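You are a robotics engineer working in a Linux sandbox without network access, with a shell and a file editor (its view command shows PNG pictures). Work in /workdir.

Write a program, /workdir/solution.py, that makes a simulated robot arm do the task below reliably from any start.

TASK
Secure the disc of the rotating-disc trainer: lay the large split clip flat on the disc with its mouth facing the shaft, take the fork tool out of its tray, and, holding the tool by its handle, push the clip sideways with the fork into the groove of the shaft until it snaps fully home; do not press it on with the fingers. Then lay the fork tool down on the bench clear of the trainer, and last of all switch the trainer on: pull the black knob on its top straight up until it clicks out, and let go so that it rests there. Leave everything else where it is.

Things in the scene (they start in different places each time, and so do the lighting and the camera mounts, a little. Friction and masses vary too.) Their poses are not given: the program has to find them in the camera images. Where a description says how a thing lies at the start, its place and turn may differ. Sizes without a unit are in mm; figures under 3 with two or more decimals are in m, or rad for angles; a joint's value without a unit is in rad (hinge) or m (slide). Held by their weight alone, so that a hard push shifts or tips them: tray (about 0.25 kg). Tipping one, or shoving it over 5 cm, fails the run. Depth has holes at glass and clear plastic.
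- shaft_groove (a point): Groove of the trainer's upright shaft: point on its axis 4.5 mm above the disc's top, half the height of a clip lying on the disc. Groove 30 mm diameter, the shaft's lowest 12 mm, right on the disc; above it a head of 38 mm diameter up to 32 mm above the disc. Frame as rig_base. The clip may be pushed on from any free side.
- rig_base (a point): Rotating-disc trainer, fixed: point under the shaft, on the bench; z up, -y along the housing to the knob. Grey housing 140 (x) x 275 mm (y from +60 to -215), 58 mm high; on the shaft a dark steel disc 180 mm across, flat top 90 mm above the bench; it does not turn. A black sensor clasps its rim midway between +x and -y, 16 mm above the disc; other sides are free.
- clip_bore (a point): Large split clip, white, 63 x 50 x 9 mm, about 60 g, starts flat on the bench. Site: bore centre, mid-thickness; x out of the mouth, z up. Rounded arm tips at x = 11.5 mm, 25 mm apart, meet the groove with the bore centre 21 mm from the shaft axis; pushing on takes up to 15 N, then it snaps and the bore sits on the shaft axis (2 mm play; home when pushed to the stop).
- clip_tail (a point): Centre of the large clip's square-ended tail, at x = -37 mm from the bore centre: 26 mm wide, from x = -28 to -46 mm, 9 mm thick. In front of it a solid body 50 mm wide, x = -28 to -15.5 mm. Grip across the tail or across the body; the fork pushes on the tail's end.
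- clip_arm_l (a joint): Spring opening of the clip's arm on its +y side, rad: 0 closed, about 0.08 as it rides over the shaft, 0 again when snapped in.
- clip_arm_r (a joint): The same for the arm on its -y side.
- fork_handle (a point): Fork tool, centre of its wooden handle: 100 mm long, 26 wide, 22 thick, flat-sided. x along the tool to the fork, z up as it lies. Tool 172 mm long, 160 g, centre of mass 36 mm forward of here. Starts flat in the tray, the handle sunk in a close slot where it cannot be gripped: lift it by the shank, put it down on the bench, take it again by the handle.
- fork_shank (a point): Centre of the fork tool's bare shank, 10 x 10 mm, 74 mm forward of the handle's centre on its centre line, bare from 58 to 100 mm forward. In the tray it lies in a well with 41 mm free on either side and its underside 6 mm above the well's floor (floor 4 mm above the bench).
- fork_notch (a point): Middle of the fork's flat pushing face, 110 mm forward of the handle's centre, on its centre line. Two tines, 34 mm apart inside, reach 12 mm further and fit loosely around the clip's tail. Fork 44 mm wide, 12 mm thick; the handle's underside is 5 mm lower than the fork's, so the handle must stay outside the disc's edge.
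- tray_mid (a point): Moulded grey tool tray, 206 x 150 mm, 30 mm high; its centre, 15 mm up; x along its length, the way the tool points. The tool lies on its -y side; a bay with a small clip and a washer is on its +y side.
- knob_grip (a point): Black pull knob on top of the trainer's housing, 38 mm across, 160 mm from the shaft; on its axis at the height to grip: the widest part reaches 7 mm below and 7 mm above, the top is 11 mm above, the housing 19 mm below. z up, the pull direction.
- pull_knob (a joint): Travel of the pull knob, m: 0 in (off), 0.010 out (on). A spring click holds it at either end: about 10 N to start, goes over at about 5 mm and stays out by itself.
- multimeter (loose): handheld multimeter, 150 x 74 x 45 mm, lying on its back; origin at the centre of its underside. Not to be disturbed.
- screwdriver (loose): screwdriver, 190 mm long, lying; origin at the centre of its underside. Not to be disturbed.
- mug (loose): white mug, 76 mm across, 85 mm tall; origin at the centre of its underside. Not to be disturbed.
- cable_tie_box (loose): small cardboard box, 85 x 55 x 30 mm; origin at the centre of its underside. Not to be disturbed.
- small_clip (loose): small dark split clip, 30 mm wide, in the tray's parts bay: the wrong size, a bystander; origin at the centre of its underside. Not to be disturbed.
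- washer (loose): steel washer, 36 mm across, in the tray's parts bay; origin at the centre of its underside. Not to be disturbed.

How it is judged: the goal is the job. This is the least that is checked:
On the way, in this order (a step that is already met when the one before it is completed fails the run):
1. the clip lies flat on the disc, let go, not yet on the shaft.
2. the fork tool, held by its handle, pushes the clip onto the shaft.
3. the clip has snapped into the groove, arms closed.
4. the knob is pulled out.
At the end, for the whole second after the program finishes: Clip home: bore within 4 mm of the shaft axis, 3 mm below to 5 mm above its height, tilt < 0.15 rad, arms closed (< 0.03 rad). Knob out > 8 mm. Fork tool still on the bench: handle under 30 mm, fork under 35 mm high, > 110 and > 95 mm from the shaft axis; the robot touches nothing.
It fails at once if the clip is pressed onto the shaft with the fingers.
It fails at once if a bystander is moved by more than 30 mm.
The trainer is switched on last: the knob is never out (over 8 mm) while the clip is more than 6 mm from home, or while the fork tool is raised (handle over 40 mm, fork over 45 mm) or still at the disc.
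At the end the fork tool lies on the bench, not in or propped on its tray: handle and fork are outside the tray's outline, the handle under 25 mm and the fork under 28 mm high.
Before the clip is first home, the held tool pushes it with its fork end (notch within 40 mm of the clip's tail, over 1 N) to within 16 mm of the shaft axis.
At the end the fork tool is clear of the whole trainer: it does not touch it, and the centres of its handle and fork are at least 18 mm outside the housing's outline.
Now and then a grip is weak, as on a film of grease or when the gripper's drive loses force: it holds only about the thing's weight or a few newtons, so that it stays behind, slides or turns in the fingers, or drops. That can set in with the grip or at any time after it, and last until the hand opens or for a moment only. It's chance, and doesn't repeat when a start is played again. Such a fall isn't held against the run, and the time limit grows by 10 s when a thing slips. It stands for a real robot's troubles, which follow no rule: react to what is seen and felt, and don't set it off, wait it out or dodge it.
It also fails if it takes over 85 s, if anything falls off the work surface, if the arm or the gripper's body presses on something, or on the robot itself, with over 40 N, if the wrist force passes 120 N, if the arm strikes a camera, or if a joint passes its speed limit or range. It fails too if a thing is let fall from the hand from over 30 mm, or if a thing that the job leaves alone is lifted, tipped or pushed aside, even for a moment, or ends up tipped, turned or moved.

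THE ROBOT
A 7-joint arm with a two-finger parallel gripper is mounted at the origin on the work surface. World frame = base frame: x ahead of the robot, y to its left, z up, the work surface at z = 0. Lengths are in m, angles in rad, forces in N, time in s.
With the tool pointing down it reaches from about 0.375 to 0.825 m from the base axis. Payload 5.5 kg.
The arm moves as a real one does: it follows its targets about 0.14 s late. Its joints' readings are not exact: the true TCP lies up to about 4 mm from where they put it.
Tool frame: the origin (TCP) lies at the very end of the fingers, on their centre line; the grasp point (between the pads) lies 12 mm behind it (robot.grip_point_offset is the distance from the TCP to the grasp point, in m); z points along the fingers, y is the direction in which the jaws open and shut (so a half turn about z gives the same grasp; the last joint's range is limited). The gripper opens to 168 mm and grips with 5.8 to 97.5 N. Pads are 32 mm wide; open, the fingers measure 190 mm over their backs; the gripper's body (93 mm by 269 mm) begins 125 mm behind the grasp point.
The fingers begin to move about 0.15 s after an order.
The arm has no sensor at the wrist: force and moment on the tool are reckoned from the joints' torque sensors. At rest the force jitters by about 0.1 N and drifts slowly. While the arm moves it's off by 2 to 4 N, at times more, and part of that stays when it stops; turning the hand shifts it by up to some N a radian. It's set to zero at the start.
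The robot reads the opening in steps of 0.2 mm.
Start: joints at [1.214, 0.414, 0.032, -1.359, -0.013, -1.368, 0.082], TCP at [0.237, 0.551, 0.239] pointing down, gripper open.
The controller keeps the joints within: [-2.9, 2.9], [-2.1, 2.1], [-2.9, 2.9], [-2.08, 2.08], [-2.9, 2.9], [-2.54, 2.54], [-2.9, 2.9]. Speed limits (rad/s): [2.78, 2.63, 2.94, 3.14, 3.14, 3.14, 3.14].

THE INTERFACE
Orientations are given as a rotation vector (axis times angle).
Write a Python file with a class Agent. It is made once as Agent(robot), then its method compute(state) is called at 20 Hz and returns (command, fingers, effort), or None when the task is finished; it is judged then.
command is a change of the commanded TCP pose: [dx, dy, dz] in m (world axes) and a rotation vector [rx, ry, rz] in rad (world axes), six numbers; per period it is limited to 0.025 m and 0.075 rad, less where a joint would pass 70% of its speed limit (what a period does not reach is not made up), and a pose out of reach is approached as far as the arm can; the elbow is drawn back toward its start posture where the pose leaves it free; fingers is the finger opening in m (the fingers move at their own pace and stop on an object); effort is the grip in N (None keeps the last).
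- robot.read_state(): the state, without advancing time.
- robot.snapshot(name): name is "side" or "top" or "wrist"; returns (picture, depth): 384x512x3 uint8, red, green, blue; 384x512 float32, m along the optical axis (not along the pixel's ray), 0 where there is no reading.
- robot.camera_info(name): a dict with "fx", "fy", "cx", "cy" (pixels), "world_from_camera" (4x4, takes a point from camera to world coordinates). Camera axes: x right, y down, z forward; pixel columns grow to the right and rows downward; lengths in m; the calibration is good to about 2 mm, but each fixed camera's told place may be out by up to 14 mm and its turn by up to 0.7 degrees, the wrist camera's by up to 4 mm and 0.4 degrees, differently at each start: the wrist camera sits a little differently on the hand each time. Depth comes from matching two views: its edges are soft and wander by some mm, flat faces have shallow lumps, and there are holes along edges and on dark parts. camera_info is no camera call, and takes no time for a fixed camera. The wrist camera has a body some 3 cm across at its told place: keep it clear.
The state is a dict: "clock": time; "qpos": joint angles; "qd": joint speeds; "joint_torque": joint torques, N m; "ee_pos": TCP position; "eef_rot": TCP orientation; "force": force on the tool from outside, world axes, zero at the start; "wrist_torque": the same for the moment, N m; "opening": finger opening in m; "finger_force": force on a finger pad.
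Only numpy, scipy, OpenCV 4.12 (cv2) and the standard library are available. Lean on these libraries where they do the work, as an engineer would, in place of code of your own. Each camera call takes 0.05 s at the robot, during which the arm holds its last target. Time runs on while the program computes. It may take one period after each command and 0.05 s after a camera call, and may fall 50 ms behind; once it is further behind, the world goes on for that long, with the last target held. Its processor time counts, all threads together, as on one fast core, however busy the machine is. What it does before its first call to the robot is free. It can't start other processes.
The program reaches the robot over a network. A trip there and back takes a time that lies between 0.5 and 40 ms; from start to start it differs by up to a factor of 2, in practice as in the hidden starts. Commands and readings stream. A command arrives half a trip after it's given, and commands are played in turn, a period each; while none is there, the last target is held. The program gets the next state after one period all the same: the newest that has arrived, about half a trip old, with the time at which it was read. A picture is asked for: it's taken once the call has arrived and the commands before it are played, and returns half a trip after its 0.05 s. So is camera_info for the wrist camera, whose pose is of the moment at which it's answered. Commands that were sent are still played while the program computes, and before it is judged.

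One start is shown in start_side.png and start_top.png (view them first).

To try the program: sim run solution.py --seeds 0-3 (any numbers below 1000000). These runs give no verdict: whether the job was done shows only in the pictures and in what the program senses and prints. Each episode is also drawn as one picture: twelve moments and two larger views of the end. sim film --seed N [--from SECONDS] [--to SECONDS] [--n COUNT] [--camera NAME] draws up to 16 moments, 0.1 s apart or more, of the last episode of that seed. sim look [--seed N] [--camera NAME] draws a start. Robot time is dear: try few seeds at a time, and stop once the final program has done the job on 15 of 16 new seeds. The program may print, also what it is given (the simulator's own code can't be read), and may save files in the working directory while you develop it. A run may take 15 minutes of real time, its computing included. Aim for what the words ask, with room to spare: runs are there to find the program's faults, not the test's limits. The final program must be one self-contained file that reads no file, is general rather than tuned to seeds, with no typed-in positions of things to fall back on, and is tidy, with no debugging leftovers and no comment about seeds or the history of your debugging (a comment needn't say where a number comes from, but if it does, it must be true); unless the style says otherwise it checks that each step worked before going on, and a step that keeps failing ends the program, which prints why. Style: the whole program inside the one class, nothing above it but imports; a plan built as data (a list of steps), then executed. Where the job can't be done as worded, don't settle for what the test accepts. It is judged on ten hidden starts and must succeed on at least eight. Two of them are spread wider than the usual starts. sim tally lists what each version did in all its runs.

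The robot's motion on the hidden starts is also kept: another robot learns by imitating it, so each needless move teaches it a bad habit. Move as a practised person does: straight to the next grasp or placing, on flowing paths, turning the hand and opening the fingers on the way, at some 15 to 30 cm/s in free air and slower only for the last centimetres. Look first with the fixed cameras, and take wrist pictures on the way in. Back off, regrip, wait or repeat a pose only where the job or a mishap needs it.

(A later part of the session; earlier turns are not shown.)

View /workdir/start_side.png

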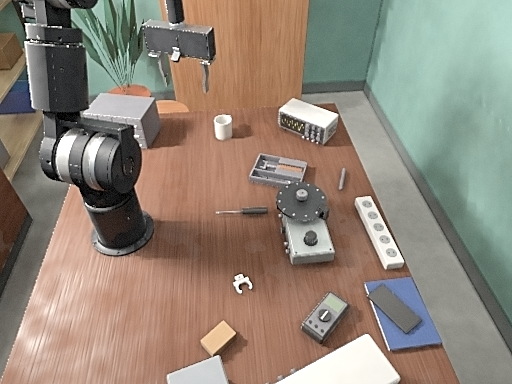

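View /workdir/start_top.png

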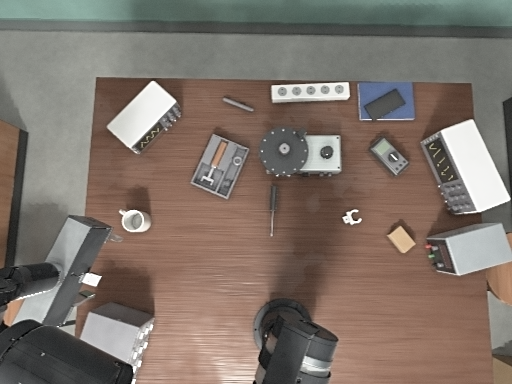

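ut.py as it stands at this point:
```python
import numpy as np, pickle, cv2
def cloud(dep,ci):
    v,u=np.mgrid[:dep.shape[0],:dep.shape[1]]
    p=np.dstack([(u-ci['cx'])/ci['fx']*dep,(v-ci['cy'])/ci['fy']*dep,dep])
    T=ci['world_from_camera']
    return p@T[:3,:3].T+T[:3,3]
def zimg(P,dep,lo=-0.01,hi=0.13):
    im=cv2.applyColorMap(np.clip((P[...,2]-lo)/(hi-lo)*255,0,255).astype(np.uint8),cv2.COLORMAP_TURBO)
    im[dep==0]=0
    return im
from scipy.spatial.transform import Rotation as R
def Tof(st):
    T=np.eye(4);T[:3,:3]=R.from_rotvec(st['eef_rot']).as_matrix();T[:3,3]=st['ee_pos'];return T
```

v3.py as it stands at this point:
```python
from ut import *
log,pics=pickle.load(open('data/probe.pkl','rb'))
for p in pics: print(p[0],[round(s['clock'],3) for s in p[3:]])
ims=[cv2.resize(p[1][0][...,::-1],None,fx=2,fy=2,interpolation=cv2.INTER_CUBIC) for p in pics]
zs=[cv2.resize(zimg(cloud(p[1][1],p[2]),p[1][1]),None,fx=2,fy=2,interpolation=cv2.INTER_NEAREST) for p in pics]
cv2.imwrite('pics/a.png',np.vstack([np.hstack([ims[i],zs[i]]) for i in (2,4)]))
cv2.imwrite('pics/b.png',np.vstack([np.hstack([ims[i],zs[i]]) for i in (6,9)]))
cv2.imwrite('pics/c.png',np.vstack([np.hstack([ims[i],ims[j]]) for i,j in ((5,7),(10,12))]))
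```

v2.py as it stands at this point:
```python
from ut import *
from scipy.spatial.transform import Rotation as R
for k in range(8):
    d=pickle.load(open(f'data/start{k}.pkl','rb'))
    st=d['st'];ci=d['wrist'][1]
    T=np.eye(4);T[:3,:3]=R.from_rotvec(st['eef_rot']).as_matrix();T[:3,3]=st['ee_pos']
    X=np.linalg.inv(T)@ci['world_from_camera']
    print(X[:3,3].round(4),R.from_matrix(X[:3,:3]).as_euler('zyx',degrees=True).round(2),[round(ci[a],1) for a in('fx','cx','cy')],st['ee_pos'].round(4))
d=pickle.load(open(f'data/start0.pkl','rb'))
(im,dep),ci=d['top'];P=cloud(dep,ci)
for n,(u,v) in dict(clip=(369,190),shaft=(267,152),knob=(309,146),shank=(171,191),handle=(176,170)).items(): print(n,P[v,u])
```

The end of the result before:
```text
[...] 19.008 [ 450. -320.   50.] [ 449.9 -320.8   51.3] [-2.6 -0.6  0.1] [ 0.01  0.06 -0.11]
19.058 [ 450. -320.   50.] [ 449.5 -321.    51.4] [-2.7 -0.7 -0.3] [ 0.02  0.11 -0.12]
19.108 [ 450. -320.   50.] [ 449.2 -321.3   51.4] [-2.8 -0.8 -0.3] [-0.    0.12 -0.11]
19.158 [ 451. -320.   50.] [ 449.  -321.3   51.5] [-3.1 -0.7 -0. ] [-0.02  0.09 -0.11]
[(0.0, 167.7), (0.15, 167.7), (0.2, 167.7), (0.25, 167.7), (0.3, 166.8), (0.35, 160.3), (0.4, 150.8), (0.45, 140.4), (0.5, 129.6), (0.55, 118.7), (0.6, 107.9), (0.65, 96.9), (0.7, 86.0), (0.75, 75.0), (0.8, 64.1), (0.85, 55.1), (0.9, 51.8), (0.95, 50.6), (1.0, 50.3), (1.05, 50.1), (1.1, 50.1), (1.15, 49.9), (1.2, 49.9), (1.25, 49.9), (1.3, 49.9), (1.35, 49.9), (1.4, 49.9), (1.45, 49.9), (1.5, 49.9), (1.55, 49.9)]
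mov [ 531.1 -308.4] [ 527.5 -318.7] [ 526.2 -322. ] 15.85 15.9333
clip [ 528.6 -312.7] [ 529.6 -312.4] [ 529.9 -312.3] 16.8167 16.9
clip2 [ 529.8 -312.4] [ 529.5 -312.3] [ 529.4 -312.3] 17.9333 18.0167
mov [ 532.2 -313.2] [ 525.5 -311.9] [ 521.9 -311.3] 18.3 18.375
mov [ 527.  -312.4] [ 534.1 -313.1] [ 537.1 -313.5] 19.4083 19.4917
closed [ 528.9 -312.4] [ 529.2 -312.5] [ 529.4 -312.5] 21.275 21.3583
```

```bash
cd /workdir; cat > v6.py <<'E'
from ut import *
log,pics=pickle.load(open('data/probe.pkl','rb'))
p=pics[2];st=p[3];X=np.linalg.inv(Tof(st))@p[2]['world_from_camera']
P=cloud(p[1][1],dict(p[2],world_from_camera=X))*1000;q=P[(p[1][1]>0)&(P[...,2]<5)]
for z in range(0,-160,-10):
    s=q[(q[:,2]<z)&(q[:,2]>z-10)]
    if len(s)>20:print(z,len(s),np.percentile(np.abs(s[:,1]),[2,97]).round(),np.percentile(s[:,0],[2,97]).round())
print(p[1][0][75,242],p[1][0][75,223],p[1][0][100,80],p[1][0][100,190])
for k in range(8):
    d=pickle.load(open(f'data/start{k}.pkl','rb'));im=d['top'][0][0].astype(int);P=cloud(d['top'][0][1],d['top'][1])
    m=(P[...,2]>.012)&(P[...,2]<.04)&(im[...,0]-im[...,2]>35)&(P[...,1]>.15)&(P[...,0]>.4)&(P[...,0]<.75)
    print(np.median(im[m],0),m.sum(),np.median(im[230:280,180:240].reshape(-1,3),0),np.median(im[100:130,200:240].reshape(-1,3),0))
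E
python3 v6.py
```

```text
0 489 [ 22. 124.] [-46.  15.]
-10 453 [ 22. 119.] [-40.  15.]
-20 487 [22. 41.] [-37.  15.]
-30 571 [22. 42.] [-27.  15.]
-40 1163 [22. 39.] [-22.  15.]
-50 896 [24. 43.] [-23.  15.]
-60 1497 [25. 42.] [-18.  15.]
-70 1740 [27. 43.] [-15.  15.]
-80 1251 [29. 44.] [-14.  15.]
-90 1023 [29. 45.] [-10.  15.]
-100 1218 [29. 45.] [-4. 15.]
-110 896 [27. 55.] [ 2. 16.]
-120 625 [20. 70.] [ 7. 22.]
-130 1953 [12. 67.] [14. 27.]
-140 6687 [25. 66.] [21. 27.]
-150 5812 [ 1. 65.] [25. 29.]
[203 154 128] [159 125 109] [143 121 113] [176 176 181]
[206. 170. 147.] 141 [128. 111. 102.] [124. 104.  94.]
[178.  148.5 127. ] 158 [153. 126. 112.] [115.5  94.   84. ]
[138. 113. 101.] 439 [143. 117. 106.] [117.  95.  85.]
[153. 125. 105.] 139 [123. 101.  89.] [105.  85.  74.]
[195.  162.  139.5] 24 [154. 127. 113.] [118.  97.  87.]
[173. 144. 123.] 129 [155. 130. 118.] [106.  85.  75.]
[148. 125. 108.] 95 [149. 119. 104.] [112.  87.  75.]
[130.  106.5  88. ] 82 [82. 71. 64.] [121. 102.  91.]
```

```bash
cd /workdir; cat > solution.py <<'E'
from collections import deque
from types import SimpleNamespace

import cv2
import numpy as np
from scipy import ndimage, optimize, spatial
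from scipy.spatial.transform import Rotation


class Agent:
    """Secures the trainer's disc with the split clip, then switches the trainer on.

    A pose is [x, y, z, yaw] in m and rad. The hand always points down; its yaw is the heading
    of the tool frame's x axis, the side that carries the wrist camera. For the clip the pose is
    that of the bore, for the fork tool that of the handle's centre, z being the top face.
    """

    class Mishap(Exception):
        """A step did not have the result it should have."""

    # Arm and gripper.
    PERIOD = 0.05
    CAMERA_TIME = 0.05
    LAG_PERIODS = 5
    SMOOTHING_PERIODS = 9
    FAST, MEDIUM, SLOW = 0.28, 0.14, 0.05
    TURN_RATE = 1.25
    REACH = (0.40, 0.775)
    TWIST_LIMIT = 2.6           # hand yaw against the arm's azimuth, within joint 7's range
    PAD_FRONT = 0.0155          # the fingers' front face and the pads' upper edge in the tool
    PAD_TOP = -0.045            # frame, as the wrist camera's depth shows them
    BODY_HEIGHT = 0.125
    TOUCH_FORCE = 12.0

    # Trainer.
    DISC_RADIUS, DISC_TOP = 0.090, 0.090
    HEAD_RADIUS, HEAD_HEIGHT = 0.019, 0.032
    HOUSING_TOP = 0.058
    KNOB_RADIUS, KNOB_DISTANCE, KNOB_HEIGHT, KNOB_TRAVEL = 0.019, 0.160, 0.030, 0.010

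    # Clip; each grip is (place along the clip's x, width there).
    CLIP_THICKNESS, CLIP_TAIL = 0.009, 0.046
    CLIP_GRIPS = ((-0.024, 0.050), (-0.046, 0.026))
    CLIP_STANDOFF = 0.035       # bore to shaft axis when laid: the arms clear the shaft's head

    # Fork tool; places are along its x from the handle's centre.
    HANDLE_LENGTH, HANDLE_WIDTH, HANDLE_THICKNESS = 0.100, 0.026, 0.022
    HANDLE_GRIP, SHANK_GRIP, NOTCH, TINES = 0.020, 0.079, 0.110, 0.122
    SHANK_WIDTH = 0.010
    FORK_UNDERSIDE = 0.017      # below the handle's top
    FORK_GAP = 0.0025           # between fork and disc while pushing
    SEAT_FORCE = 22.0

    # Map of the bench.
    CELL = 0.005
    MAP_ORIGIN = np.array([0.0, -0.8])
    MAP_SHAPE = (200, 320)

    MAX_FAILURES = 4

    def __init__(self, robot):
        self.robot = robot
        self.state = None
        self.fingers, self.effort = 0.168, 30.0
        self.weights = np.hanning(self.SMOOTHING_PERIODS + 2)[1:-1]
        self.weights /= self.weights.sum()

        self.heights = self.shaft = self.knob = self.clip = self.tool = None
        self.map_shift = np.zeros(2)
        self.tool_pitch = 0.0
        self.held = None            # None, "clip", "shank" or "handle"
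        self.in_hand = None         # pose of the held thing relative to the hand
        self.grip_width = None
        self.pushed = self.clip_confirmed = self.switched_on = False

        # Each step: its name, when it counts as done, how to do it, how to recover from a mishap.
        self.plan = [
            ("survey the bench", lambda: self.heights is not None,
             self.survey, self.pause),
            ("pick up the clip", lambda: self.held == "clip" or self.clip_on_disc(),
             self.pick_up_clip, self.recover_clip),
            ("lay the clip on the disc", self.clip_on_disc,
             self.lay_clip, self.recover_clip),
            ("lift the tool by its shank", lambda: self.held or self.tool_lies_clear(),
             self.lift_tool_by_shank, self.recover_tool),
            ("put the tool on the bench", lambda: self.held != "shank",
             self.put_tool_down, self.recover_tool),
            ("take the tool by its handle", lambda: self.held or self.pushed,
             self.take_tool_by_handle, self.recover_tool),
            ("push the clip home", lambda: self.pushed,
             self.push_clip, self.recover_push),
            ("lay the tool down", lambda: not self.held,
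             self.put_tool_down, self.recover_tool),
            ("see that the clip is home", lambda: self.clip_confirmed,
             self.confirm_clip, self.recover_clip),
            ("pull the knob", lambda: self.switched_on,
             self.pull_knob, self.let_go),
        ]
        self.routine = self.execute()

    def compute(self, state):
        self.state = state
        command = next(self.routine, None)
        return None if command is None else (command, self.fingers, self.effort)

    def execute(self):
        """Runs the first step of the plan that is not done, until all are."""
        self.sent = self.measured()
        self.restart_from(self.sent)
        failures = {}
        while step := next((step for step in self.plan if not step[1]()), None):
            name, _, work, recover = step
            while True:
                try:
                    yield from work()
                    break
                except self.Mishap as mishap:
                    failures[name] = failures.get(name, 0) + 1
                    print(f"{self.state['clock']:.1f} s, {name}: {mishap}")
                    if failures[name] >= self.MAX_FAILURES:
                        print(f"Giving up: '{name}' keeps failing.")
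                        return
                    work = recover
        print(f"Done after {self.state['clock']:.1f} s.")

    # ------------------------------------------------------------------ steps

    def survey(self):
        """Calibrates the wrist camera and finds everything with the top camera."""
        top = self.fixed_view("top")
        self.calibrate_wrist_camera()
        heights, self.room = self.map_bench(top)
        self.find_trainer(heights)
        clip, tool = self.find_clip(top), self.find_tool(top)
        if clip is None or tool is None:
            side = self.fixed_view("side")
            clip, tool = clip or self.find_clip(side), tool or self.find_tool(side)
        if clip is None or tool is None:
            raise self.Mishap("the clip or the tool is not to be seen")
        self.clip, self.tool, self.heights = clip.pose, tool.pose, heights
        yield from self.tick()

    def pick_up_clip(self):
        place, width = self.CLIP_GRIPS[0]
        turn = self.choose_clip_turn()
        self.fingers = width + 0.022
        yield from self.come_over(self.grasp_pose(self.clip, place, turn))
        view = self.wrist_view()
        seen = self.find_clip(view, self.clip, 0.07)
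        if seen is None:
            raise self.Mishap("the clip is not where it was expected")
        self.clip = seen.pose
        place, width = min(self.CLIP_GRIPS, key=lambda grip: self.in_the_way(view, *grip))
        self.fingers = width + 0.018
        grasp = self.grasp_pose(self.clip, place, turn)
        yield from self.descend(grasp - self.up(self.CLIP_THICKNESS - 0.002), 0.018)
        yield from self.grip("clip", self.clip, width, 25.0)
        if self.distance(self.clip, self.shaft) < self.CLIP_STANDOFF - 0.005:
            yield from self.glide(self.lead - self.ahead(self.clip[3], 0.025), self.SLOW)
        yield from self.glide(self.lead + self.up(0.025), self.MEDIUM)

    def lay_clip(self):
        heading = self.choose_push_heading()

        def hand_pose():
            clip = self.shaft - self.ahead(heading, self.CLIP_STANDOFF)
            clip[2:] = self.shaft[2] + self.CLIP_THICKNESS, heading
            return self.hand_for(clip)

        yield from self.come_over(hand_pose(), 0.06, 0.025)
        view = self.wrist_view()
        self.locate_shaft(view)
        seen = self.find_clip(view, self.compose(view.hand, self.in_hand), 0.045)
        if seen is not None and seen.tilt < 0.15:
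            self.in_hand = self.relative(view.hand, seen.pose)
        yield from self.descend(hand_pose(), 0.015)
        self.clip = self.compose(self.measured(), self.in_hand)
        yield from self.release(0.020)
        seen = self.find_clip(self.wrist_view(), self.clip, 0.045)
        if seen is None:
            raise self.Mishap("the clip is not to be seen on the disc")
        self.clip = seen.pose
        if seen.tilt > 0.15 or not self.clip_on_disc():
            raise self.Mishap("the clip does not lie flat and facing the shaft")
        yield from self.glide(self.lead + self.up(0.03), self.MEDIUM)

    def lift_tool_by_shank(self):
        self.fingers = 0.040
        yield from self.come_over(self.tool_grasp(self.SHANK_GRIP), 0.085, 0.045)
        self.locate_tool(self.wrist_view())
        grasp = self.tool_grasp(self.SHANK_GRIP)
        grasp[2] -= 0.018
        yield from self.descend(grasp, 0.022)
        yield from self.grip("shank", self.tool, self.SHANK_WIDTH, 60.0)
        grasp = self.lead.copy()
        yield from self.glide(grasp + self.up(0.050), 0.10)
        yield from self.wait(2)
        if not self.tool_level_in_hand():
            yield from self.lower_tool(grasp)
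            raise self.Mishap("the tool turned in the fingers")

    def put_tool_down(self):
        target = self.hand_for(self.choose_tool_place())
        yield from self.come_over(target, 0.035, 0.025)
        view = self.wrist_view()
        bench = self.level_near(view, target, 0.0, 0.10)
        self.tool_level_in_hand(view)
        target[2] = bench + self.HANDLE_THICKNESS - self.in_hand[2]
        yield from self.lower_tool(target)
        self.locate_tool(self.wrist_view())
        if not self.tool_lies_clear():
            raise self.Mishap("the tool does not lie flat and clear on the bench")

    def take_tool_by_handle(self):
        self.fingers = 0.052
        grasp = self.tool_grasp(self.HANDLE_GRIP)
        along, across, above, turn = self.relative(grasp, self.lead)
        astride = abs(along) < 0.07 and abs(across) < 0.006 and above < 0 and abs(turn) < 0.1
        if not astride:
            yield from self.come_over(grasp, 0.075, 0.035)
            self.locate_tool(self.wrist_view())
            grasp = self.tool_grasp(self.HANDLE_GRIP)
        grasp[2] -= self.HANDLE_THICKNESS - 0.005
        yield from self.descend(grasp, 0.004 if astride else 0.025)
        yield from self.grip("handle", self.tool, self.HANDLE_WIDTH, 60.0)
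        yield from self.glide(self.lead + self.up(0.03), self.MEDIUM)

    def push_clip(self):
        tail = self.clip - self.ahead(self.clip[3], self.CLIP_TAIL)
        heading = self.bearing(self.shaft - tail)
        forward = self.ahead(heading, 1.0)

        def hand_pose(bore_distance):
            """The hand's pose for the fork to touch the clip at that distance from the shaft."""
            tool = self.shaft - forward * (bore_distance + self.CLIP_TAIL + self.NOTCH)
            tool[2] += self.FORK_GAP + self.FORK_UNDERSIDE - self.NOTCH * self.tool_pitch
            tool[3] = heading
            return self.hand_for(tool)

        start = self.distance(self.clip, self.shaft) + self.TINES - self.NOTCH + 0.008
        yield from self.come_over(hand_pose(start), 0.035, 0.018)
        if not self.tool_level_in_hand():
            raise self.Mishap("the tool turned in the fingers")
        yield from self.glide(hand_pose(start), self.SLOW)
        yield from self.wait(self.LAG_PERIODS)

        rest = self.state["force"].copy()

        def resisted():
            return (rest - self.state["force"]) @ forward[:3] > self.SEAT_FORCE

        stopped = False
        for bore_distance, speed in ((0.024, self.SLOW), (0.002, 0.025), (-0.007, 0.012)):
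            stopped = stopped or (yield from self.glide(hand_pose(bore_distance), speed, resisted))
        if not stopped:
            stopped = yield from self.settle(resisted)

        level = self.tool_level_in_hand()
        short = (hand_pose(0.0) - self.measured()) @ self.ahead(heading, 1.0)
        yield from self.glide(self.lead - forward * 0.016, self.MEDIUM / 2)
        yield from self.glide(self.lead - forward * 0.012 + self.up(0.02), self.MEDIUM)
        if not (stopped and level and short < 0.004):
            raise self.Mishap(f"no firm stop with the clip home, {short * 1000:.0f} mm short")
        self.pushed = True

    def confirm_clip(self):
        """Looks at the clip while passing over the disc on the way to the knob."""
        self.fingers = 0.066
        yield from self.inspect_disc(self.bearing(self.knob - self.shaft))
        if not self.clip_confirmed:
            raise self.Mishap("the clip is not home")

    def pull_knob(self):
        self.fingers = 0.066
        self.knob[3] = self.lead[3]
        yield from self.come_over(self.reachable(self.knob), 0.06, 0.025)
        if self.knob_travel() < self.KNOB_TRAVEL * 0.8:
            yield from self.descend(self.reachable(self.knob) - self.up(0.022), 0.022)
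            yield from self.close_on(2 * self.KNOB_RADIUS, 30.0)
            rest = self.state["force"][2]

            def at_stop():
                return rest - self.state["force"][2] > self.SEAT_FORCE

            if not (yield from self.glide(self.lead + self.up(self.KNOB_TRAVEL + 0.003), 0.03, at_stop)):
                yield from self.settle(at_stop)
            yield from self.release(0.028)
            yield from self.glide(self.lead + self.up(0.055), self.MEDIUM)
            yield from self.settle()
            if self.knob_travel() < self.KNOB_TRAVEL * 0.8:
                raise self.Mishap("the knob did not stay out")
        self.switched_on = True

    # --------------------------------------------------------------- recovery

    def pause(self):
        yield from self.wait(2)

    def let_go(self):
        """Frees the hand without letting anything fall, and raises it."""
        if self.held in ("shank", "handle"):
            yield from self.put_tool_down()
        elif self.grip_width is not None or self.fingers == 0.0:
            yield from self.release(0.025)
        if self.lead[2] < self.clear_height(self.lead[None])[0]:
            yield from self.glide(self.lead + self.up(0.04), self.MEDIUM)

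    def recover_clip(self):
        yield from self.let_go()
        self.clip = (yield from self.search(self.find_clip, self.clip)).pose
        self.pushed = self.distance(self.clip, self.shaft) < 0.003

    def recover_tool(self):
        yield from self.let_go()
        seen = yield from self.search(self.find_tool, self.tool)
        self.tool, self.tool_pitch = seen.pose, seen.pitch

    def recover_push(self):
        touched = self.distance(self.lead, self.shaft) < 0.20
        yield from self.recover_tool()
        if touched and not (yield from self.inspect_disc(self.bearing(self.tool - self.shaft))):
            yield from self.recover_clip()

    def search(self, find, last):
        """Finds a lost thing: from here, then from above its last place, then with the arm aside."""
        self.fingers = 0.12
        above = np.r_[last[:2], 0.24, self.lead[3]]
        aside = self.ahead(self.bearing(last) + (0.9 if last[1] > -0.1 else -0.7), 0.55) + self.up(0.28)
        aside[3] = self.bearing(aside)
        for station in (None, above, aside):
            if station is not None:
                yield from self.travel(self.reachable(station))
            yield from self.settle()
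            seen = (find(self.wrist_view()) or find(self.fixed_view("top"))
                    or find(self.fixed_view("side")))
            if seen is not None:
                return seen
        raise self.Mishap("no camera sees it")

    # ---------------------------------------------------- what the steps share

    def clip_on_disc(self):
        """Whether the clip is pushed on, or lies on the disc ready for the fork."""
        if self.pushed:
            return True
        along, across, above, _ = self.relative(self.clip, self.shaft)
        return (self.held != "clip" and 0 < along < 0.05 and abs(across) < 0.005
                and abs(above + self.CLIP_THICKNESS) < 0.005 and self.can_push(self.clip[3]))

    def tool_lies_clear(self):
        """Whether the tool lies flat on open bench, with room for the fingers at its handle."""
        needs = ((-0.04, 0.018), (self.HANDLE_GRIP, 0.036), (self.NOTCH, 0.025))
        return (self.tool[2] < self.HANDLE_THICKNESS + 0.008 and abs(self.tool_pitch) < 0.08
                and all(self.lookup(self.room, self.tool + self.ahead(self.tool[3], place)) > room
                        for place, room in needs))

    def tool_level_in_hand(self, view=None):
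        """Measures how the tool sits in the fingers; False if it has turned or is not seen."""
        view = view or self.wrist_view()
        seen = self.find_tool(view, self.compose(view.hand, self.in_hand))
        self.tool_pitch = np.inf if seen is None else seen.pitch
        if abs(self.tool_pitch) > 0.07:
            return False
        self.in_hand = self.relative(view.hand, seen.pose)
        self.in_hand[1] = 0.0
        self.in_hand[3] = np.pi * round(self.in_hand[3] / np.pi)
        return True

    def lower_tool(self, target):
        """Sets the tool down; one that hangs askew is held loosely, so that it swivels level."""
        if abs(self.tool_pitch) > 0.07:
            self.effort = 8.0
        yield from self.descend(target, 0.012)
        self.tool = self.compose(self.measured(), self.in_hand)
        yield from self.release(0.042 if self.pushed or self.held == "handle" else 0.030)

    def locate_tool(self, view):
        seen = self.find_tool(view, self.tool)
        if seen is None:
            raise self.Mishap("the tool is not where it was expected")
        self.tool, self.tool_pitch = seen.pose, seen.pitch

    def locate_shaft(self, view):
        """Corrects the shaft's place, and with it all that only the top camera has seen."""
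        top = self.level_near(view, self.shaft, self.shaft[2], 0.08)
        centre = self.find_shaft(view, top)
        if centre is None:
            raise self.Mishap("the disc is not where it was expected")
        shift = centre - self.shaft[:2]
        self.map_shift += shift
        self.knob[:2] += shift
        self.shaft[:3] = *centre, top

    def inspect_disc(self, next_heading):
        """Passes over the disc and sees where the clip is; False if it is not there."""
        station = self.shaft + self.ahead(self.lead[3], -0.03) + self.ahead(next_heading, 0.0)
        station[2:] = self.shaft[2] + 0.075, self.lead[3]
        yield from self.travel(self.reachable(station))
        for _ in range(self.SMOOTHING_PERIODS + self.LAG_PERIODS):
            if self.distance(self.measured(), station) < 0.035:
                break
            yield from self.glide(self.lead + self.ahead(next_heading, self.MEDIUM * self.PERIOD), self.FAST)
        view = self.wrist_view()
        self.locate_shaft(view)
        seen = self.find_clip(view, self.shaft + self.up(self.CLIP_THICKNESS), 0.10)
        if seen is not None:
            self.clip = seen.pose
        self.pushed = self.clip_confirmed = (
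            seen is not None and seen.tilt < 0.15 and self.distance(self.clip, self.shaft) < 0.003)
        return seen is not None

    def knob_travel(self):
        """Finds the knob in a wrist picture and returns how far it is out."""
        view = self.wrist_view()
        housing = self.level_near(view, self.knob, self.shaft[2] - self.DISC_TOP + self.HOUSING_TOP, 0.055)
        top = self.level_near(view, self.knob, housing + self.KNOB_HEIGHT + 0.005, 0.03, 0.009)
        centre = self.find_circle(view, self.knob, top, self.KNOB_RADIUS)
        if centre is None:
            raise self.Mishap("the knob is not where it was expected")
        self.knob[:3] = *centre, top
        return top - housing - self.KNOB_HEIGHT

    # ---------------------------------------------------------------- choices

    def twist(self, pose):
        """The hand's yaw against the arm's azimuth."""
        return self.wrap(pose[3] - self.bearing(pose))

    def can_push(self, heading):
        """Whether the arm can push along that heading, clear of the sensor and the knob."""
        side = self.wrap(heading + np.pi - self.bearing(self.knob - self.shaft))
        start = self.shaft - self.ahead(heading, 0.19)
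        return not -0.9 < side < 1.5 and self.REACH[0] < np.hypot(*start[:2]) < self.REACH[1]

    def choose_push_heading(self):
        """The push that needs the least turning and carrying of the tool."""
        def cost(heading):
            handle = self.shaft - self.ahead(heading, 0.19)
            return (abs(self.wrap(heading - self.tool[3])) / self.TURN_RATE
                    + 2 * self.distance(handle, self.tool) / self.FAST)

        headings = [heading for heading in np.radians(np.arange(-180, 180, 5))
                    if self.can_push(heading - 0.2) and self.can_push(heading + 0.2)]
        if not headings:
            raise self.Mishap("no side of the shaft is within reach")
        return min(headings, key=cost)

    def choose_clip_turn(self):
        """Of the two ways round to hold the clip, the one with the least turning."""
        laid = np.r_[self.shaft[:3], self.choose_push_heading()]

        def cost(turn):
            twists = [self.twist(pose) for pose in (
                self.lead, self.grasp_pose(self.clip, 0, turn), self.grasp_pose(laid, -0.06, turn),
                self.tool_grasp(self.SHANK_GRIP))]
            return np.abs(np.diff(twists)).sum() + 100 * max(np.abs(twists).max() - self.TWIST_LIMIT, 0)

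        return min((0.0, np.pi), key=cost)

    def in_the_way(self, view, place, width):
        """Whether something stands where the fingers would go for that grip on the clip."""
        local = self.into(self.clip, view.points[view.valid & (view.points[..., 2] > self.clip[2] + 0.004)])
        return np.count_nonzero((abs(local[:, 0] - place) < 0.019) & (local[:, 2] < 0.1)
                                & (abs(local[:, 1]) < width / 2 + 0.022)) > 30

    def choose_tool_place(self):
        """The pose on open bench that makes the shortest way to the next job."""
        if self.pushed:
            then = np.r_[self.shaft[:3], self.lead[3]]
        else:
            tool = np.r_[self.shaft[:3], self.clip[3]] - self.ahead(self.clip[3], 0.21)
            then = self.grasp_pose(tool, self.HANDLE_GRIP, self.in_hand[3])
        cells = np.argwhere(self.room[::2, ::2] > 0.03) * 2 * self.CELL + self.MAP_ORIGIN + self.map_shift
        best, best_cost = None, np.inf
        for yaw in self.lead[3] + self.in_hand[3] + np.radians(np.arange(-105, 106, 15)):
            tools = np.c_[cells, np.tile([self.HANDLE_THICKNESS, yaw], (len(cells), 1))]
            room = np.min([self.lookup(self.room, tools + self.ahead(yaw, place))
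                           for place in np.linspace(-0.03, 0.105, 6)], axis=0)
            cost = 40 * np.maximum(0.06 - room, 0) + np.where(room < 0.04, np.inf, 0)
            for place, other in ((self.SHANK_GRIP, self.lead), (self.HANDLE_GRIP, then)):
                hands = tools + self.ahead(yaw, place)
                hands[:, 3] -= self.in_hand[3]
                radius = np.hypot(hands[:, 0], hands[:, 1])
                twist = self.twist(hands.T)
                cost += np.hypot(np.linalg.norm(hands[:, :2] - other[:2], axis=1) / self.FAST,
                                 (twist - self.twist(other)) / self.TURN_RATE)
                cost[(radius < self.REACH[0]) | (radius > self.REACH[1]) | (abs(twist) > self.TWIST_LIMIT)
                     | (self.lookup(self.body_ceiling, hands) > self.BODY_HEIGHT + 0.008)] = np.inf
            if cost.min() < best_cost:
                best, best_cost = tools[cost.argmin()], cost.min()
        if best is None:
            raise self.Mishap("no room for the tool on the bench")
        return best

    def grasp_pose(self, thing, place, turn):
        pose = thing + self.ahead(thing[3], place)
        pose[3] += turn
        return pose

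    def tool_grasp(self, place):
        """The hand over that place of the tool, if possible with the camera above the handle."""
        pose = self.grasp_pose(self.tool, place, np.pi) + self.up(place * self.tool_pitch)
        if abs(self.twist(pose)) > self.TWIST_LIMIT:
            pose[3] -= np.pi
        return self.reachable(pose)

    def hand_for(self, thing):
        """The hand's pose that brings the held thing to that pose."""
        return self.reachable(self.compose(thing, self.relative(self.in_hand, np.zeros(4))))

    def reachable(self, pose):
        """The pose with its yaw unwound to the turn that the last joint can make."""
        return np.r_[pose[:3], self.bearing(pose) + np.clip(self.twist(pose), -2.8, 2.8)]

    # ----------------------------------------------------------------- motion

    def restart_from(self, pose):
        self.lead = pose.copy()
        self.trail = deque([self.lead] * self.SMOOTHING_PERIODS, self.SMOOTHING_PERIODS)

    def tick(self):
        """One period. The command trails a leading point, smoothed, which rounds all corners."""
        self.trail.append(self.lead)
        target = self.weights @ np.array(self.trail)
        change, self.sent = target - self.sent, target
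        yield np.r_[change[:3], 0.0, 0.0, change[3]]
        if self.held and self.state["opening"] < self.grip_width - 0.005:
            last = self.compose(self.measured(), self.in_hand)
            if self.held == "clip":
                self.clip = last
            else:
                self.tool = last
            self.held = None
            self.lead = self.sent.copy()
            raise self.Mishap("it slipped out of the fingers")

    def wait(self, periods, stop=None):
        """Lets periods pass; halts the arm and returns True as soon as stop() holds."""
        for _ in range(periods):
            yield from self.tick()
            if stop and stop():
                self.restart_from((self.sent + 3 * self.measured(self.sent[3])) / 4)
                return True
        return False

    def settle(self, stop=None):
        return (yield from self.wait(self.SMOOTHING_PERIODS + 2, stop))

    def glide(self, path, speed, stop=None):
        """Leads the hand to a pose, or through a row of poses; True if stop() halted it."""
        path = np.vstack([self.lead, path])
        steps = np.diff(path, axis=0)
        times = np.maximum(np.linalg.norm(steps[:, :3], axis=1) / speed, abs(steps[:, 3]) / self.TURN_RATE)
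        times = np.r_[0, np.cumsum(times + 1e-6)]
        for time in np.linspace(0, times[-1], int(times[-1] / self.PERIOD + 0.8) + 1)[1:]:
            self.lead = np.array([np.interp(time, times, column) for column in path.T])
            if (yield from self.wait(1, stop)):
                return True
        self.lead = path[-1]
        return False

    def travel(self, goal):
        """Goes straight to the goal, bowing round the arm's base and arching over what is in the way."""
        share = np.linspace(0, 1, 31)
        path = self.lead + share[:, None] * (goal - self.lead)
        radius = np.hypot(path[:, 0], path[:, 1])
        arch = 4 * share * (1 - share)
        inner = min(self.REACH[0] + 0.03, radius[0], radius[-1])
        bow = ((inner - radius)[1:-1] / arch[1:-1]).max()
        path[:, :2] *= (1 + max(bow, 0) * arch / radius)[:, None]
        needed = np.maximum(path[:, 2], self.clear_height(path))
        outline = np.c_[np.r_[share, 0, 1], np.r_[needed, -1, -1]]
        corners = np.sort(spatial.ConvexHull(outline).vertices)[:-2]
        path[:, 2] = np.interp(share, share[corners], needed[corners])
        yield from self.glide(path, self.FAST)

    def clear_height(self, path):
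        """For each pose, the TCP's height at which the hand and its load clear the bench's things."""
        reach = max(self.fingers, self.state["opening"]) / 2
        spots = [(0, -reach), (0, 0), (0, reach)]
        if self.held in ("shank", "handle"):
            spots += [(self.in_hand[0] + np.cos(self.in_hand[3]) * place, 0)
                      for place in np.linspace(-0.04, 0.11, 5)]
        cos, sin = np.cos(path[:, 3]), np.sin(path[:, 3])
        below = [self.lookup(self.ceiling, path[:, :2] + np.c_[x * cos - y * sin, x * sin + y * cos])
                 for x, y in spots]
        return np.maximum(np.max(below, axis=0) + 0.028,
                          self.lookup(self.body_ceiling, path) + 0.02 - self.BODY_HEIGHT)

    def come_over(self, pose, high=0.075, low=0.035):
        """Travels to above the pose and starts down; returns when a wrist picture will show it well."""
        yield from self.travel(pose + self.up(high))
        drop = self.lead[2] - pose[2] - low
        yield from self.glide(pose + self.up(low), min(drop / 0.35, self.MEDIUM))

    def descend(self, pose, last):
        """Lines up above the pose, and goes down the last stretch slowly until there or in touch."""
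        yield from self.glide(pose + self.up(last), self.MEDIUM * 0.7)
        rest = self.state["force"][2]

        def touching():
            return self.state["force"][2] - rest > self.TOUCH_FORCE

        if not (yield from self.glide(pose, self.SLOW, touching)):
            yield from self.settle(touching)

    def close_on(self, width, effort):
        self.fingers, self.effort = 0.0, effort
        openings = deque(maxlen=3)
        for period in range(30):
            yield from self.tick()
            openings.append(self.state["opening"])
            if period >= 7 and np.ptp(openings) < 0.0005:
                break
        self.grip_width = self.state["opening"]
        if abs(self.grip_width - width) > 0.005:
            raise self.Mishap(f"the fingers stopped at {self.grip_width * 1000:.0f} mm")

    def grip(self, part, thing, width, effort):
        yield from self.close_on(width, effort)
        self.held, self.in_hand = part, self.relative(self.measured(), thing)
        self.in_hand[1] = 0.0
        self.in_hand[3] = np.pi * round(self.in_hand[3] / np.pi)

    def release(self, gap):
        self.fingers = self.state["opening"] + gap
        self.held = self.grip_width = None
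        for _ in range(20):
            yield from self.tick()
            if self.state["opening"] > self.fingers - 0.006:
                break

    # ---------------------------------------------------------------- cameras

    def measured(self, near_yaw=None):
        pose = self.pose_of(self.frame_of(self.state))
        return np.r_[pose[:3], self.bearing(pose) + self.twist(pose)]

    def make_view(self, picture, depth, lens, camera):
        """A picture with the world point of each pixel."""
        rows, columns = np.indices(depth.shape, np.float32)
        local = np.dstack([(columns - lens["cx"]) / lens["fx"] * depth,
                           (rows - lens["cy"]) / lens["fy"] * depth, depth]).astype(np.float32)
        return SimpleNamespace(picture=picture, depth=depth, lens=lens, camera=camera, hand=None,
                               local=local, points=cv2.transform(local, camera[:3]), valid=depth > 0)

    def fixed_view(self, name):
        """A fixed camera's view, its pose corrected so that the bench comes out level at z = 0."""
        lens = self.robot.camera_info(name)
        picture, depth = self.robot.snapshot(name)
        view = self.make_view(picture, depth, lens, np.array(lens["world_from_camera"]))
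        sample = view.points[::4, ::4][view.valid[::4, ::4]]
        plane = np.zeros(3)
        for band in (0.03, 0.015, 0.007, 0.005):
            bench = sample[abs(sample[:, 2] - sample[:, :2] @ plane[:2] - plane[2]) < band]
            plane = self.fit_plane(bench)
        correction = np.eye(4)
        correction[:3, :3] = Rotation.from_rotvec([-plane[1], plane[0], 0]).as_matrix()
        camera = correction @ view.camera
        camera[:3, 3] = view.camera[:3, 3]
        camera[2, 3] -= view.camera[:2, 3] @ plane[:2] + plane[2]
        if name == "top":
            camera[:2, 3] += self.map_shift
        view.camera, view.points = camera, cv2.transform(view.local, camera[:3])
        return view

    def calibrate_wrist_camera(self):
        """Corrects the camera's told place on the hand by where it sees the open fingers."""
        self.lens = self.robot.camera_info("wrist")
        self.mount = np.linalg.inv(self.frame_of(self.state)) @ self.lens["world_from_camera"]
        view = self.make_view(*self.robot.snapshot("wrist"), self.lens, self.mount)
        points = view.points[view.valid & (abs(view.points[..., 2] + 0.04) < 0.026)]
        offsets = []
        for side in (-1, 1):
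            x, y, z = points[points[:, 1] * side > 0].T
            inner = abs(x) < 0.009
            pad = np.median(y[inner & (z > -0.036)])
            outward = (y - pad) * side
            front = np.median(x[(outward > 0.005) & (outward < 0.010) & (x > 0.008)])
            edge = inner & (abs(z - self.PAD_TOP) < 0.009) & (outward > 0.001) & (outward < 0.002)
            offsets.append([front - self.PAD_FRONT, pad, np.median(z[edge]) - self.PAD_TOP])
        self.mount[:3, 3] -= np.clip(np.nan_to_num(np.mean(offsets, axis=0)), -0.006, 0.006)

    def wrist_view(self):
        """The wrist camera's view, at the pose of the moment it was taken, the gripper masked out."""
        before = self.robot.read_state()
        picture, depth = self.robot.snapshot("wrist")
        self.state = after = self.robot.read_state()
        share = max(1 - self.CAMERA_TIME / max(after["clock"] - before["clock"], 1e-3), 0)
        first, second = self.frame_of(before), self.frame_of(after)
        turn = Rotation.from_matrix(second[:3, :3] @ first[:3, :3].T).as_rotvec()
        hand = first + share * (second - first)
        hand[:3, :3] = Rotation.from_rotvec(share * turn).as_matrix() @ first[:3, :3]
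        view = self.make_view(picture, depth, self.lens, hand @ self.mount)
        view.hand = self.pose_of(hand)
        x, y, z = cv2.split(cv2.transform(view.local, self.mount[:3]))
        gripper = (z < -0.06) | ((abs(x) < 0.02) & (z < 0.002)
                                 & (abs(abs(y) - after["opening"] / 2 - 0.011) < 0.012))
        gripper = cv2.morphologyEx(np.uint8(gripper & view.valid), cv2.MORPH_OPEN, np.ones((2, 2)))
        view.valid &= cv2.dilate(gripper, np.ones((7, 7))) == 0
        return view

    def rectify(self, view, image, centre, half, step):
        """Resamples an image onto the level square at that centre; rows run along x, columns along y."""
        lens = view.lens
        projection = np.array([[lens["fx"], 0, lens["cx"]], [0, lens["fy"], lens["cy"]], [0, 0, 1]])
        plane = np.array([[0, step, centre[0] - half], [step, 0, centre[1] - half],
                          [0, 0, centre[2]], [0, 0, 1]])
        size = int(round(2 * half / step)) + 1
        return cv2.warpPerspective(np.float32(image), projection @ np.linalg.inv(view.camera)[:3] @ plane,
                                   (size, size), flags=cv2.INTER_LINEAR | cv2.WARP_INVERSE_MAP)

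    # ------------------------------------------------------------- perception

    def map_bench(self, view):
        """Returns maps of the height of things and of the distance to the nearest one."""
        z = cv2.medianBlur(np.where(view.valid, view.points[..., 2], 0).astype(np.float32), 3)
        grey = cv2.cvtColor(view.picture, cv2.COLOR_RGB2GRAY)
        marked = cv2.absdiff(cv2.blur(grey, (2, 2)), cv2.medianBlur(grey, 11)) > 35
        thing = (cv2.blur(z, (3, 3)) > 0.008) | (marked & (z > 0.003))
        cells = np.rint((view.points[..., :2] - self.MAP_ORIGIN) / self.CELL).astype(int)
        usable = (view.valid & (z > -0.02) & (z < 0.22)
                  & (cells >= 0).all(axis=2) & (cells < self.MAP_SHAPE).all(axis=2))
        heights, taken = np.full(self.MAP_SHAPE, -1, np.float32), np.zeros(self.MAP_SHAPE, bool)
        np.maximum.at(heights, tuple(cells[usable].T), z[usable])
        taken[tuple(cells[usable & thing].T)] = True
        heights = np.where(heights > -1, heights, ndimage.grey_closing(heights, 3))
        room = ndimage.distance_transform_edt((heights > -1) & ~taken) * self.CELL
        heights = np.maximum(heights, 0)
        self.ceiling = cv2.dilate(heights, self.round_kernel(0.032 / self.CELL))
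        self.body_ceiling = cv2.dilate(heights, self.round_kernel(0.15 / self.CELL))
        return heights, room

    def find_trainer(self, heights):
        """Matches the disc with its shaft in the height map, then the housing with its knob."""
        radius = np.hypot(*np.mgrid[-22:23, -22:23]) * self.CELL
        pattern = np.float32((radius < self.DISC_RADIUS) * 2.0 - (radius < 0.11))
        pattern[radius < self.HEAD_RADIUS + 0.005] = 0
        at_disc_height = np.float32(abs(heights - self.DISC_TOP) < 0.012)
        score = cv2.filter2D(at_disc_height, -1, pattern) / np.count_nonzero(pattern > 0)
        score[cv2.dilate(heights, np.ones((3, 3))) < self.DISC_TOP + self.HEAD_HEIGHT / 2] = 0
        if score.max() < 0.5:
            raise self.Mishap("the disc is not to be seen")
        centre = np.array(np.unravel_index(score.argmax(), score.shape)) * self.CELL + self.MAP_ORIGIN
        self.shaft = np.r_[centre, self.DISC_TOP, 0]

        spots = np.mgrid[0.10:0.21:self.CELL, -0.065:0.066:self.CELL].reshape(2, -1).T
        on_knob = np.hypot(spots[:, 0] - self.KNOB_DISTANCE, spots[:, 1]) < self.KNOB_RADIUS
        model = self.HOUSING_TOP + self.KNOB_HEIGHT * on_knob
        heading = min(np.radians(np.arange(360)), key=lambda angle: np.abs(
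            self.lookup(heights, centre + spots @ self.turning(angle).T) - model).sum())
        self.knob = self.shaft + self.ahead(heading, self.KNOB_DISTANCE)
        self.knob[2] = self.HOUSING_TOP + self.KNOB_HEIGHT

    def level_near(self, view, pose, expected, radius, band=0.010):
        """The height of the level face that lies about as high as expected round the pose."""
        points = view.points[::2, ::2][view.valid[::2, ::2]]
        z = points[np.hypot(*(points[:, :2] - pose[:2]).T) < radius, 2]
        z = z[abs(z - expected) < band]
        if len(z) < 30:
            raise self.Mishap(f"no surface to be seen at {expected * 1000:.0f} mm")
        return float(np.median(z[abs(z - np.median(z)) < 0.003]))

    def fit_shape(self, evidence, centre, step, outline, yaws):
        """Fits a flat shape, given by its signed distance, to a rectified image in which 1 is inside,
        -1 outside and 0 hidden. Returns its pose and the share of its area that is confirmed."""
        half = (len(evidence) - 1) / 2 * step
        grid = np.dstack(np.indices(evidence.shape)) * step - half
        matches = []
        for yaw in yaws:
            shape = np.float32(outline(grid[::2, ::2] @ self.turning(yaw)) < 0)
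            rim = cv2.dilate(shape, np.ones((5, 5))) - shape
            score = cv2.filter2D(evidence[::2, ::2], -1, shape - rim / 2, borderType=cv2.BORDER_CONSTANT)
            matches.append((score.max(), *grid[::2, ::2].reshape(-1, 2)[score.argmax()], yaw))
        guess = np.array(max(matches)[1:])

        def distances(pose, points):
            return outline((points - pose[:2]) @ self.turning(pose[2]))

        near = (abs(distances(guess, grid)) < 0.006) & (evidence != 0)
        if np.count_nonzero(near) < 50:
            return None, 0.0
        points, labels = grid[near], evidence[near]
        pose = optimize.least_squares(
            lambda pose: np.r_[np.tanh(distances(pose, points) / 0.0015) + labels, pose[2] - guess[2]],
            guess, x_scale=[0.001, 0.001, 0.03], ftol=1e-4, max_nfev=15).x
        distance = distances(pose, grid)
        confirmed = evidence[distance < 0].sum() - np.count_nonzero(
            evidence[(distance > 0.003) & (distance < 0.008)] > 0.5)
        return np.r_[pose[:2] + centre[:2], centre[2], pose[2]], confirmed / np.count_nonzero(distance < 0)

    def find_circle(self, view, guess, top, radius):
        """The centre of a round, level face at that height."""
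        z = view.points[..., 2]
        evidence = np.clip((z - top + 0.005) / 0.002, -1, 1) * (view.valid & (z < top + 0.005))
        centre = np.r_[guess[:2], top]
        step = 0.001 if radius < 0.05 else 0.0015
        pose, confirmed = self.fit_shape(self.rectify(view, evidence, centre, radius + 0.03, step), centre, step,
                                         lambda p: np.hypot(p[..., 0], p[..., 1]) - radius, [0.0])
        return pose[:2] if confirmed > 0.2 else None

    def find_shaft(self, view, top):
        return self.find_circle(view, self.shaft, top, self.DISC_RADIUS)

    @staticmethod
    def clip_outline(points):
        """Signed distance from the clip's outline, in its own frame."""
        x, y = points[..., 0], abs(points[..., 1])
        tail = np.maximum(abs(x + 0.036) - 0.010, y - 0.013)
        body = np.maximum(abs(x + 0.02175) - 0.00625, y - 0.025)
        arms = np.maximum(abs(np.hypot(x, y) - 0.0213) - 0.0037, x - 0.0115)
        tips = np.hypot(x - 0.0118, y - 0.017) - 0.0044
        return np.minimum(np.minimum(tail, body), np.minimum(arms, tips))

    def find_clip(self, view, near=None, radius=np.inf):
        """The white, raised patch that best has the clip's outline."""
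        z = view.points[..., 2]
        white = np.minimum.reduce(cv2.split(view.picture))
        mask = view.valid & (z > -0.012) & (z < 0.25) & (white > 0.75 * view.picture[..., 0])
        if near is not None:
            mask &= np.hypot(view.points[..., 0] - near[0], view.points[..., 1] - near[1]) < radius + 0.02
        if view.hand is None:
            mask &= cv2.morphologyEx(white, cv2.MORPH_TOPHAT, np.ones((15, 15))) > 60
            candidates = [mask]
        else:
            mask &= white > 130
            counts, edges = np.histogram(z[mask], np.arange(-0.012, 0.25, 0.002))
            peaks = (counts == ndimage.maximum_filter1d(counts, 5)) & (counts > 150)
            levels = edges[:-1][peaks] + 0.001
            if near is not None:
                levels = levels[abs(levels - near[2]) < 0.018]
            candidates = [mask & (abs(z - level) < 0.0045) for level in levels]
        best = None
        for candidate in candidates:
            for patch in self.patches(view, cv2.morphologyEx(np.uint8(candidate), cv2.MORPH_CLOSE, np.ones((5, 5))),
                                      (0.0007, 0.0036), 0.09):
                patch &= candidate
                points = view.points[patch]
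                centre = np.median(points, axis=0)
                if view.hand is None:
                    centre[2] = max(centre[2], self.CLIP_THICKNESS)
                    evidence = np.where(patch, 1.0, -1.0)
                else:
                    lit = np.clip((white / np.median(white[patch]) - 0.72) * 8, -1, 1)
                    raised = np.clip((z - centre[2] + 0.006) / 0.001, -1, 1)
                    evidence = np.minimum(lit, raised) * (view.valid & (z < centre[2] + 0.006))
                pose, confirmed = self.fit_shape(self.rectify(view, evidence, centre, 0.056, 0.001), centre, 0.001,
                                                 self.clip_outline, np.radians(np.arange(0, 360, 12)))
                if confirmed > (0.45 if best is None else best.confirmed):
                    tilt = np.hypot(*self.fit_plane(points)[:2])
                    best = SimpleNamespace(pose=pose, tilt=tilt, confirmed=confirmed)
        return best

    def find_tool(self, view, near=None):
        """The wood-coloured, raised patch with the handle's size; the shank tells front from back."""
        z = view.points[..., 2]
        red, _, blue = cv2.split(cv2.blur(np.float32(view.picture), (2, 2)))
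        mask = view.valid & (z > 0.012) & (z < 0.25) & (red > 1.22 * blue) & (red > 60)
        mask = cv2.morphologyEx(np.uint8(mask), cv2.MORPH_CLOSE, np.ones((3, 3)))
        size = 3 if view.hand is None else 9
        mask = cv2.morphologyEx(mask, cv2.MORPH_OPEN, np.ones((size, size)))
        best = None
        for patch in self.patches(view, mask, (0.0009, 0.0045), 0.125):
            points = view.points[patch & view.valid]
            axis = np.linalg.eigh(np.cov(points[:, :2].T))[1][:, 1]
            pose = np.r_[points.mean(axis=0), self.bearing(axis)]
            along, across, above = self.into(pose, points).T
            middle = (abs(across) < 0.006) & (abs(along) < 0.85 * along.max())
            if np.count_nonzero(middle) < 15:
                continue
            pitch, rise = np.polyfit(along[middle], above[middle], 1)
            face = above > rise + pitch * along - (0.02 if view.hand is None else 0.006)
            (back, front), sides = np.percentile(along[face], [0.5, 99.5]), np.percentile(across[face], [2, 98])
            length, width = (front - back) * np.hypot(1, pitch), np.ptp(sides)
            if not (0.055 < length < 0.118 and 0.014 < width < 0.036):
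                continue
            pose = self.compose(pose, [0, sides.mean(), rise, 0])
            slope = self.ahead(pose[3], 1.0) + self.up(pitch)
            shift = (back + front) / 2
            if length < self.HANDLE_LENGTH - 0.006:
                half = self.HANDLE_LENGTH / 2 / np.hypot(1, pitch)
                ends = self.heights_seen(view, pose + np.outer([back - 0.006, front + 0.006], slope))
                shift = np.mean([back + half, front - half], where=np.isfinite(ends) | np.isnan(ends).all())
            pose += shift * slope

            def shank_misfit(way):
                line = pose + np.outer(way * np.linspace(0.062, 0.106, 12) / np.hypot(1, pitch), slope)
                misfit = abs(self.heights_seen(view, line - self.up(0.006)) - line[:, 2] + 0.006)
                return np.nan_to_num(np.minimum(misfit, 0.016), nan=0.011).mean()

            if near is None:
                way = min((1, -1), key=shank_misfit)
                misfit = abs(length - self.HANDLE_LENGTH) + abs(width - self.HANDLE_WIDTH) + shank_misfit(way)
            else:
                way = 1 if np.cos(pose[3] - near[3]) > 0 else -1
                misfit = self.distance(pose, near)
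            pose[3] += np.pi * (way < 0)
            if misfit < (0.06 if best is None else best.misfit):
                best = SimpleNamespace(pose=pose, pitch=0.0 if view.hand is None else pitch * way, misfit=misfit)
        return best

    def patches(self, view, mask, areas, longest):
        """The connected patches of a mask whose real area and extent are within the bounds."""
        _, labels, stats, _ = cv2.connectedComponentsWithStats(mask)
        for label in np.flatnonzero(stats[1:, cv2.CC_STAT_AREA] > 40) + 1:
            patch = labels == label
            pixel = np.median(view.depth[patch]) / view.lens["fx"]
            _, _, width, height, area = stats[label]
            if areas[0] < area * pixel ** 2 < areas[1] and max(width, height) * pixel < longest:
                yield patch

    def heights_seen(self, view, places):
        """The height of what the camera sees in the direction of each place; nan where it is hidden."""
        local = (places[:, :3] - view.camera[:3, 3]) @ view.camera[:3, :3]
        pixels = [local[:, 1] / local[:, 2] * view.lens["fy"] + view.lens["cy"],
                  local[:, 0] / local[:, 2] * view.lens["fx"] + view.lens["cx"]]
        return ndimage.map_coordinates(np.where(view.valid, view.points[..., 2], np.nan), pixels,
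                                       order=0, cval=np.nan)

    # --------------------------------------------------------------- geometry

    def lookup(self, grid, places):
        cells = np.rint((places[..., :2] - self.MAP_ORIGIN - self.map_shift) / self.CELL).astype(int)
        cells = np.clip(cells, 0, np.array(self.MAP_SHAPE) - 1)
        return grid[cells[..., 0], cells[..., 1]]

    def compose(self, frame, pose):
        return frame + np.r_[self.turning(frame[3]) @ pose[:2], pose[2:]]

    def relative(self, frame, pose):
        return np.r_[self.into(frame, pose[None, :3])[0], self.wrap(pose[3] - frame[3])]

    def into(self, frame, points):
        return np.c_[(points[:, :2] - frame[:2]) @ self.turning(frame[3]), points[:, 2] - frame[2]]

    @staticmethod
    def frame_of(state):
        frame = np.eye(4)
        frame[:3, :3] = Rotation.from_rotvec(state["eef_rot"]).as_matrix()
        frame[:3, 3] = state["ee_pos"]
        return frame

    @staticmethod
    def pose_of(frame):
        return np.r_[frame[:3, 3], np.arctan2(frame[1, 0], frame[0, 0])]

    @staticmethod
    def fit_plane(points):
        """a, b, c of z = a x + b y + c."""
        points = np.float64(points)
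        return np.linalg.lstsq(np.c_[points[:, :2], np.ones(len(points))], points[:, 2], rcond=None)[0]

    @staticmethod
    def round_kernel(radius):
        return cv2.getStructuringElement(cv2.MORPH_ELLIPSE, (2 * round(radius) + 1,) * 2)

    @staticmethod
    def turning(angle):
        return np.array([[np.cos(angle), -np.sin(angle)], [np.sin(angle), np.cos(angle)]])

    @staticmethod
    def ahead(heading, length):
        return np.array([np.cos(heading), np.sin(heading), 0, 0]) * length

    @staticmethod
    def up(height):
        return np.array([0, 0, height, 0])

    @staticmethod
    def bearing(vector):
        return np.arctan2(vector[1], vector[0])

    @staticmethod
    def distance(one, other):
        return np.hypot(one[0] - other[0], one[1] - other[1])

    @staticmethod
    def wrap(angle):
        return (angle + np.pi) % (2 * np.pi) - np.pi
E
cat > off1.py <<'E'
from ut import *
import time
from solution import Agent
np.set_printoptions(precision=4,suppress=True,linewidth=200)
class Fake:
    def __init__(s,d): s.d=d
    def camera_info(s,n): return s.d[n][1]
    def snapshot(s,n): return s.d[n][0]
    def read_state(s): return s.d['st']
ims=[]
for k in range(8):
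    d=pickle.load(open(f'data/start{k}.pkl','rb'))
    a=Agent(Fake(d));t=time.process_time();a.compute(d['st']);t=time.process_time()-t
    print(k,round(t,2),a.shaft[:2],a.knob[:2],a.clip,a.tool,(a.mount[:3,3]-[.0821,.0142,-.2375])*1000,np.degrees(a.choose_push_heading()))
    v=a.fixed_view('side');c=a.find_clip(v);tl=a.find_tool(v);print('    side',c and (c.pose,c.confirmed),tl and tl.pose, a.find_clip(a.fixed_view('top')).confirmed)
    ims.append(cv2.applyColorMap(np.uint8(np.clip(a.room/0.1*255,0,255)),cv2.COLORMAP_TURBO)[::-1,::-1])
cv2.imwrite('pics/a.png',cv2.resize(np.vstack([np.hstack(ims[:4]),np.hstack(ims[4:])]),None,fx=1.5,fy=1.5))
d=pickle.load(open(f'data/start0.pkl','rb'));a=Agent(Fake(d));a.compute(d['st'])
log,pics=pickle.load(open('data/probe.pkl','rb'))
for p in pics[1:]:
    sts=iter([p[4],p[5]]);a.robot.read_state=lambda:next(sts);a.robot.snapshot=lambda n:p[1]
    t=time.process_time();v=a.wrist_view();t1=time.process_time();c=a.find_clip(v);t2=time.process_time();tl=a.find_tool(v);t3=time.process_time()
    print(p[0],np.diff([t,t1,t2,t3]),c and (c.pose,round(c.tilt,3),round(c.confirmed,2)),tl and (tl.pose,tl.pitch))
    if p[0] in('disc','disc2','knob','mid'):
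        try: top=a.level_near(v,a.shaft,.09,.08)
        except Exception as e: print(e);continue
        t=time.process_time();print('  rim',a.find_circle(v,a.shaft,top,.09),time.process_time()-t,'head',a.find_circle(v,a.shaft,top+.032,.019),top,'knob',a.find_circle(v,a.knob,.088,.019))
        w=cv2.morphologyEx(v.picture.min(2),cv2.MORPH_TOPHAT,np.ones((15,15)))
        m=np.uint8((w>60)&v.valid&(abs(v.points[...,2]-top)<.004));n,l,s,cc=cv2.connectedComponentsWithStats(m)
        q=np.array([v.points[l==i].mean(0)[:2] for i in range(1,n) if 35<s[i,4]<130])
        if len(q)>2:
            from scipy.optimize import least_squares
            r=least_squares(lambda c:np.hypot(*(q-c[:2]).T)-c[2],[*a.shaft[:2],.08],loss='cauchy',f_scale=.001);print('  dots',r.x,len(q))
E
OMP_NUM_THREADS=1 python3 off1.py
```

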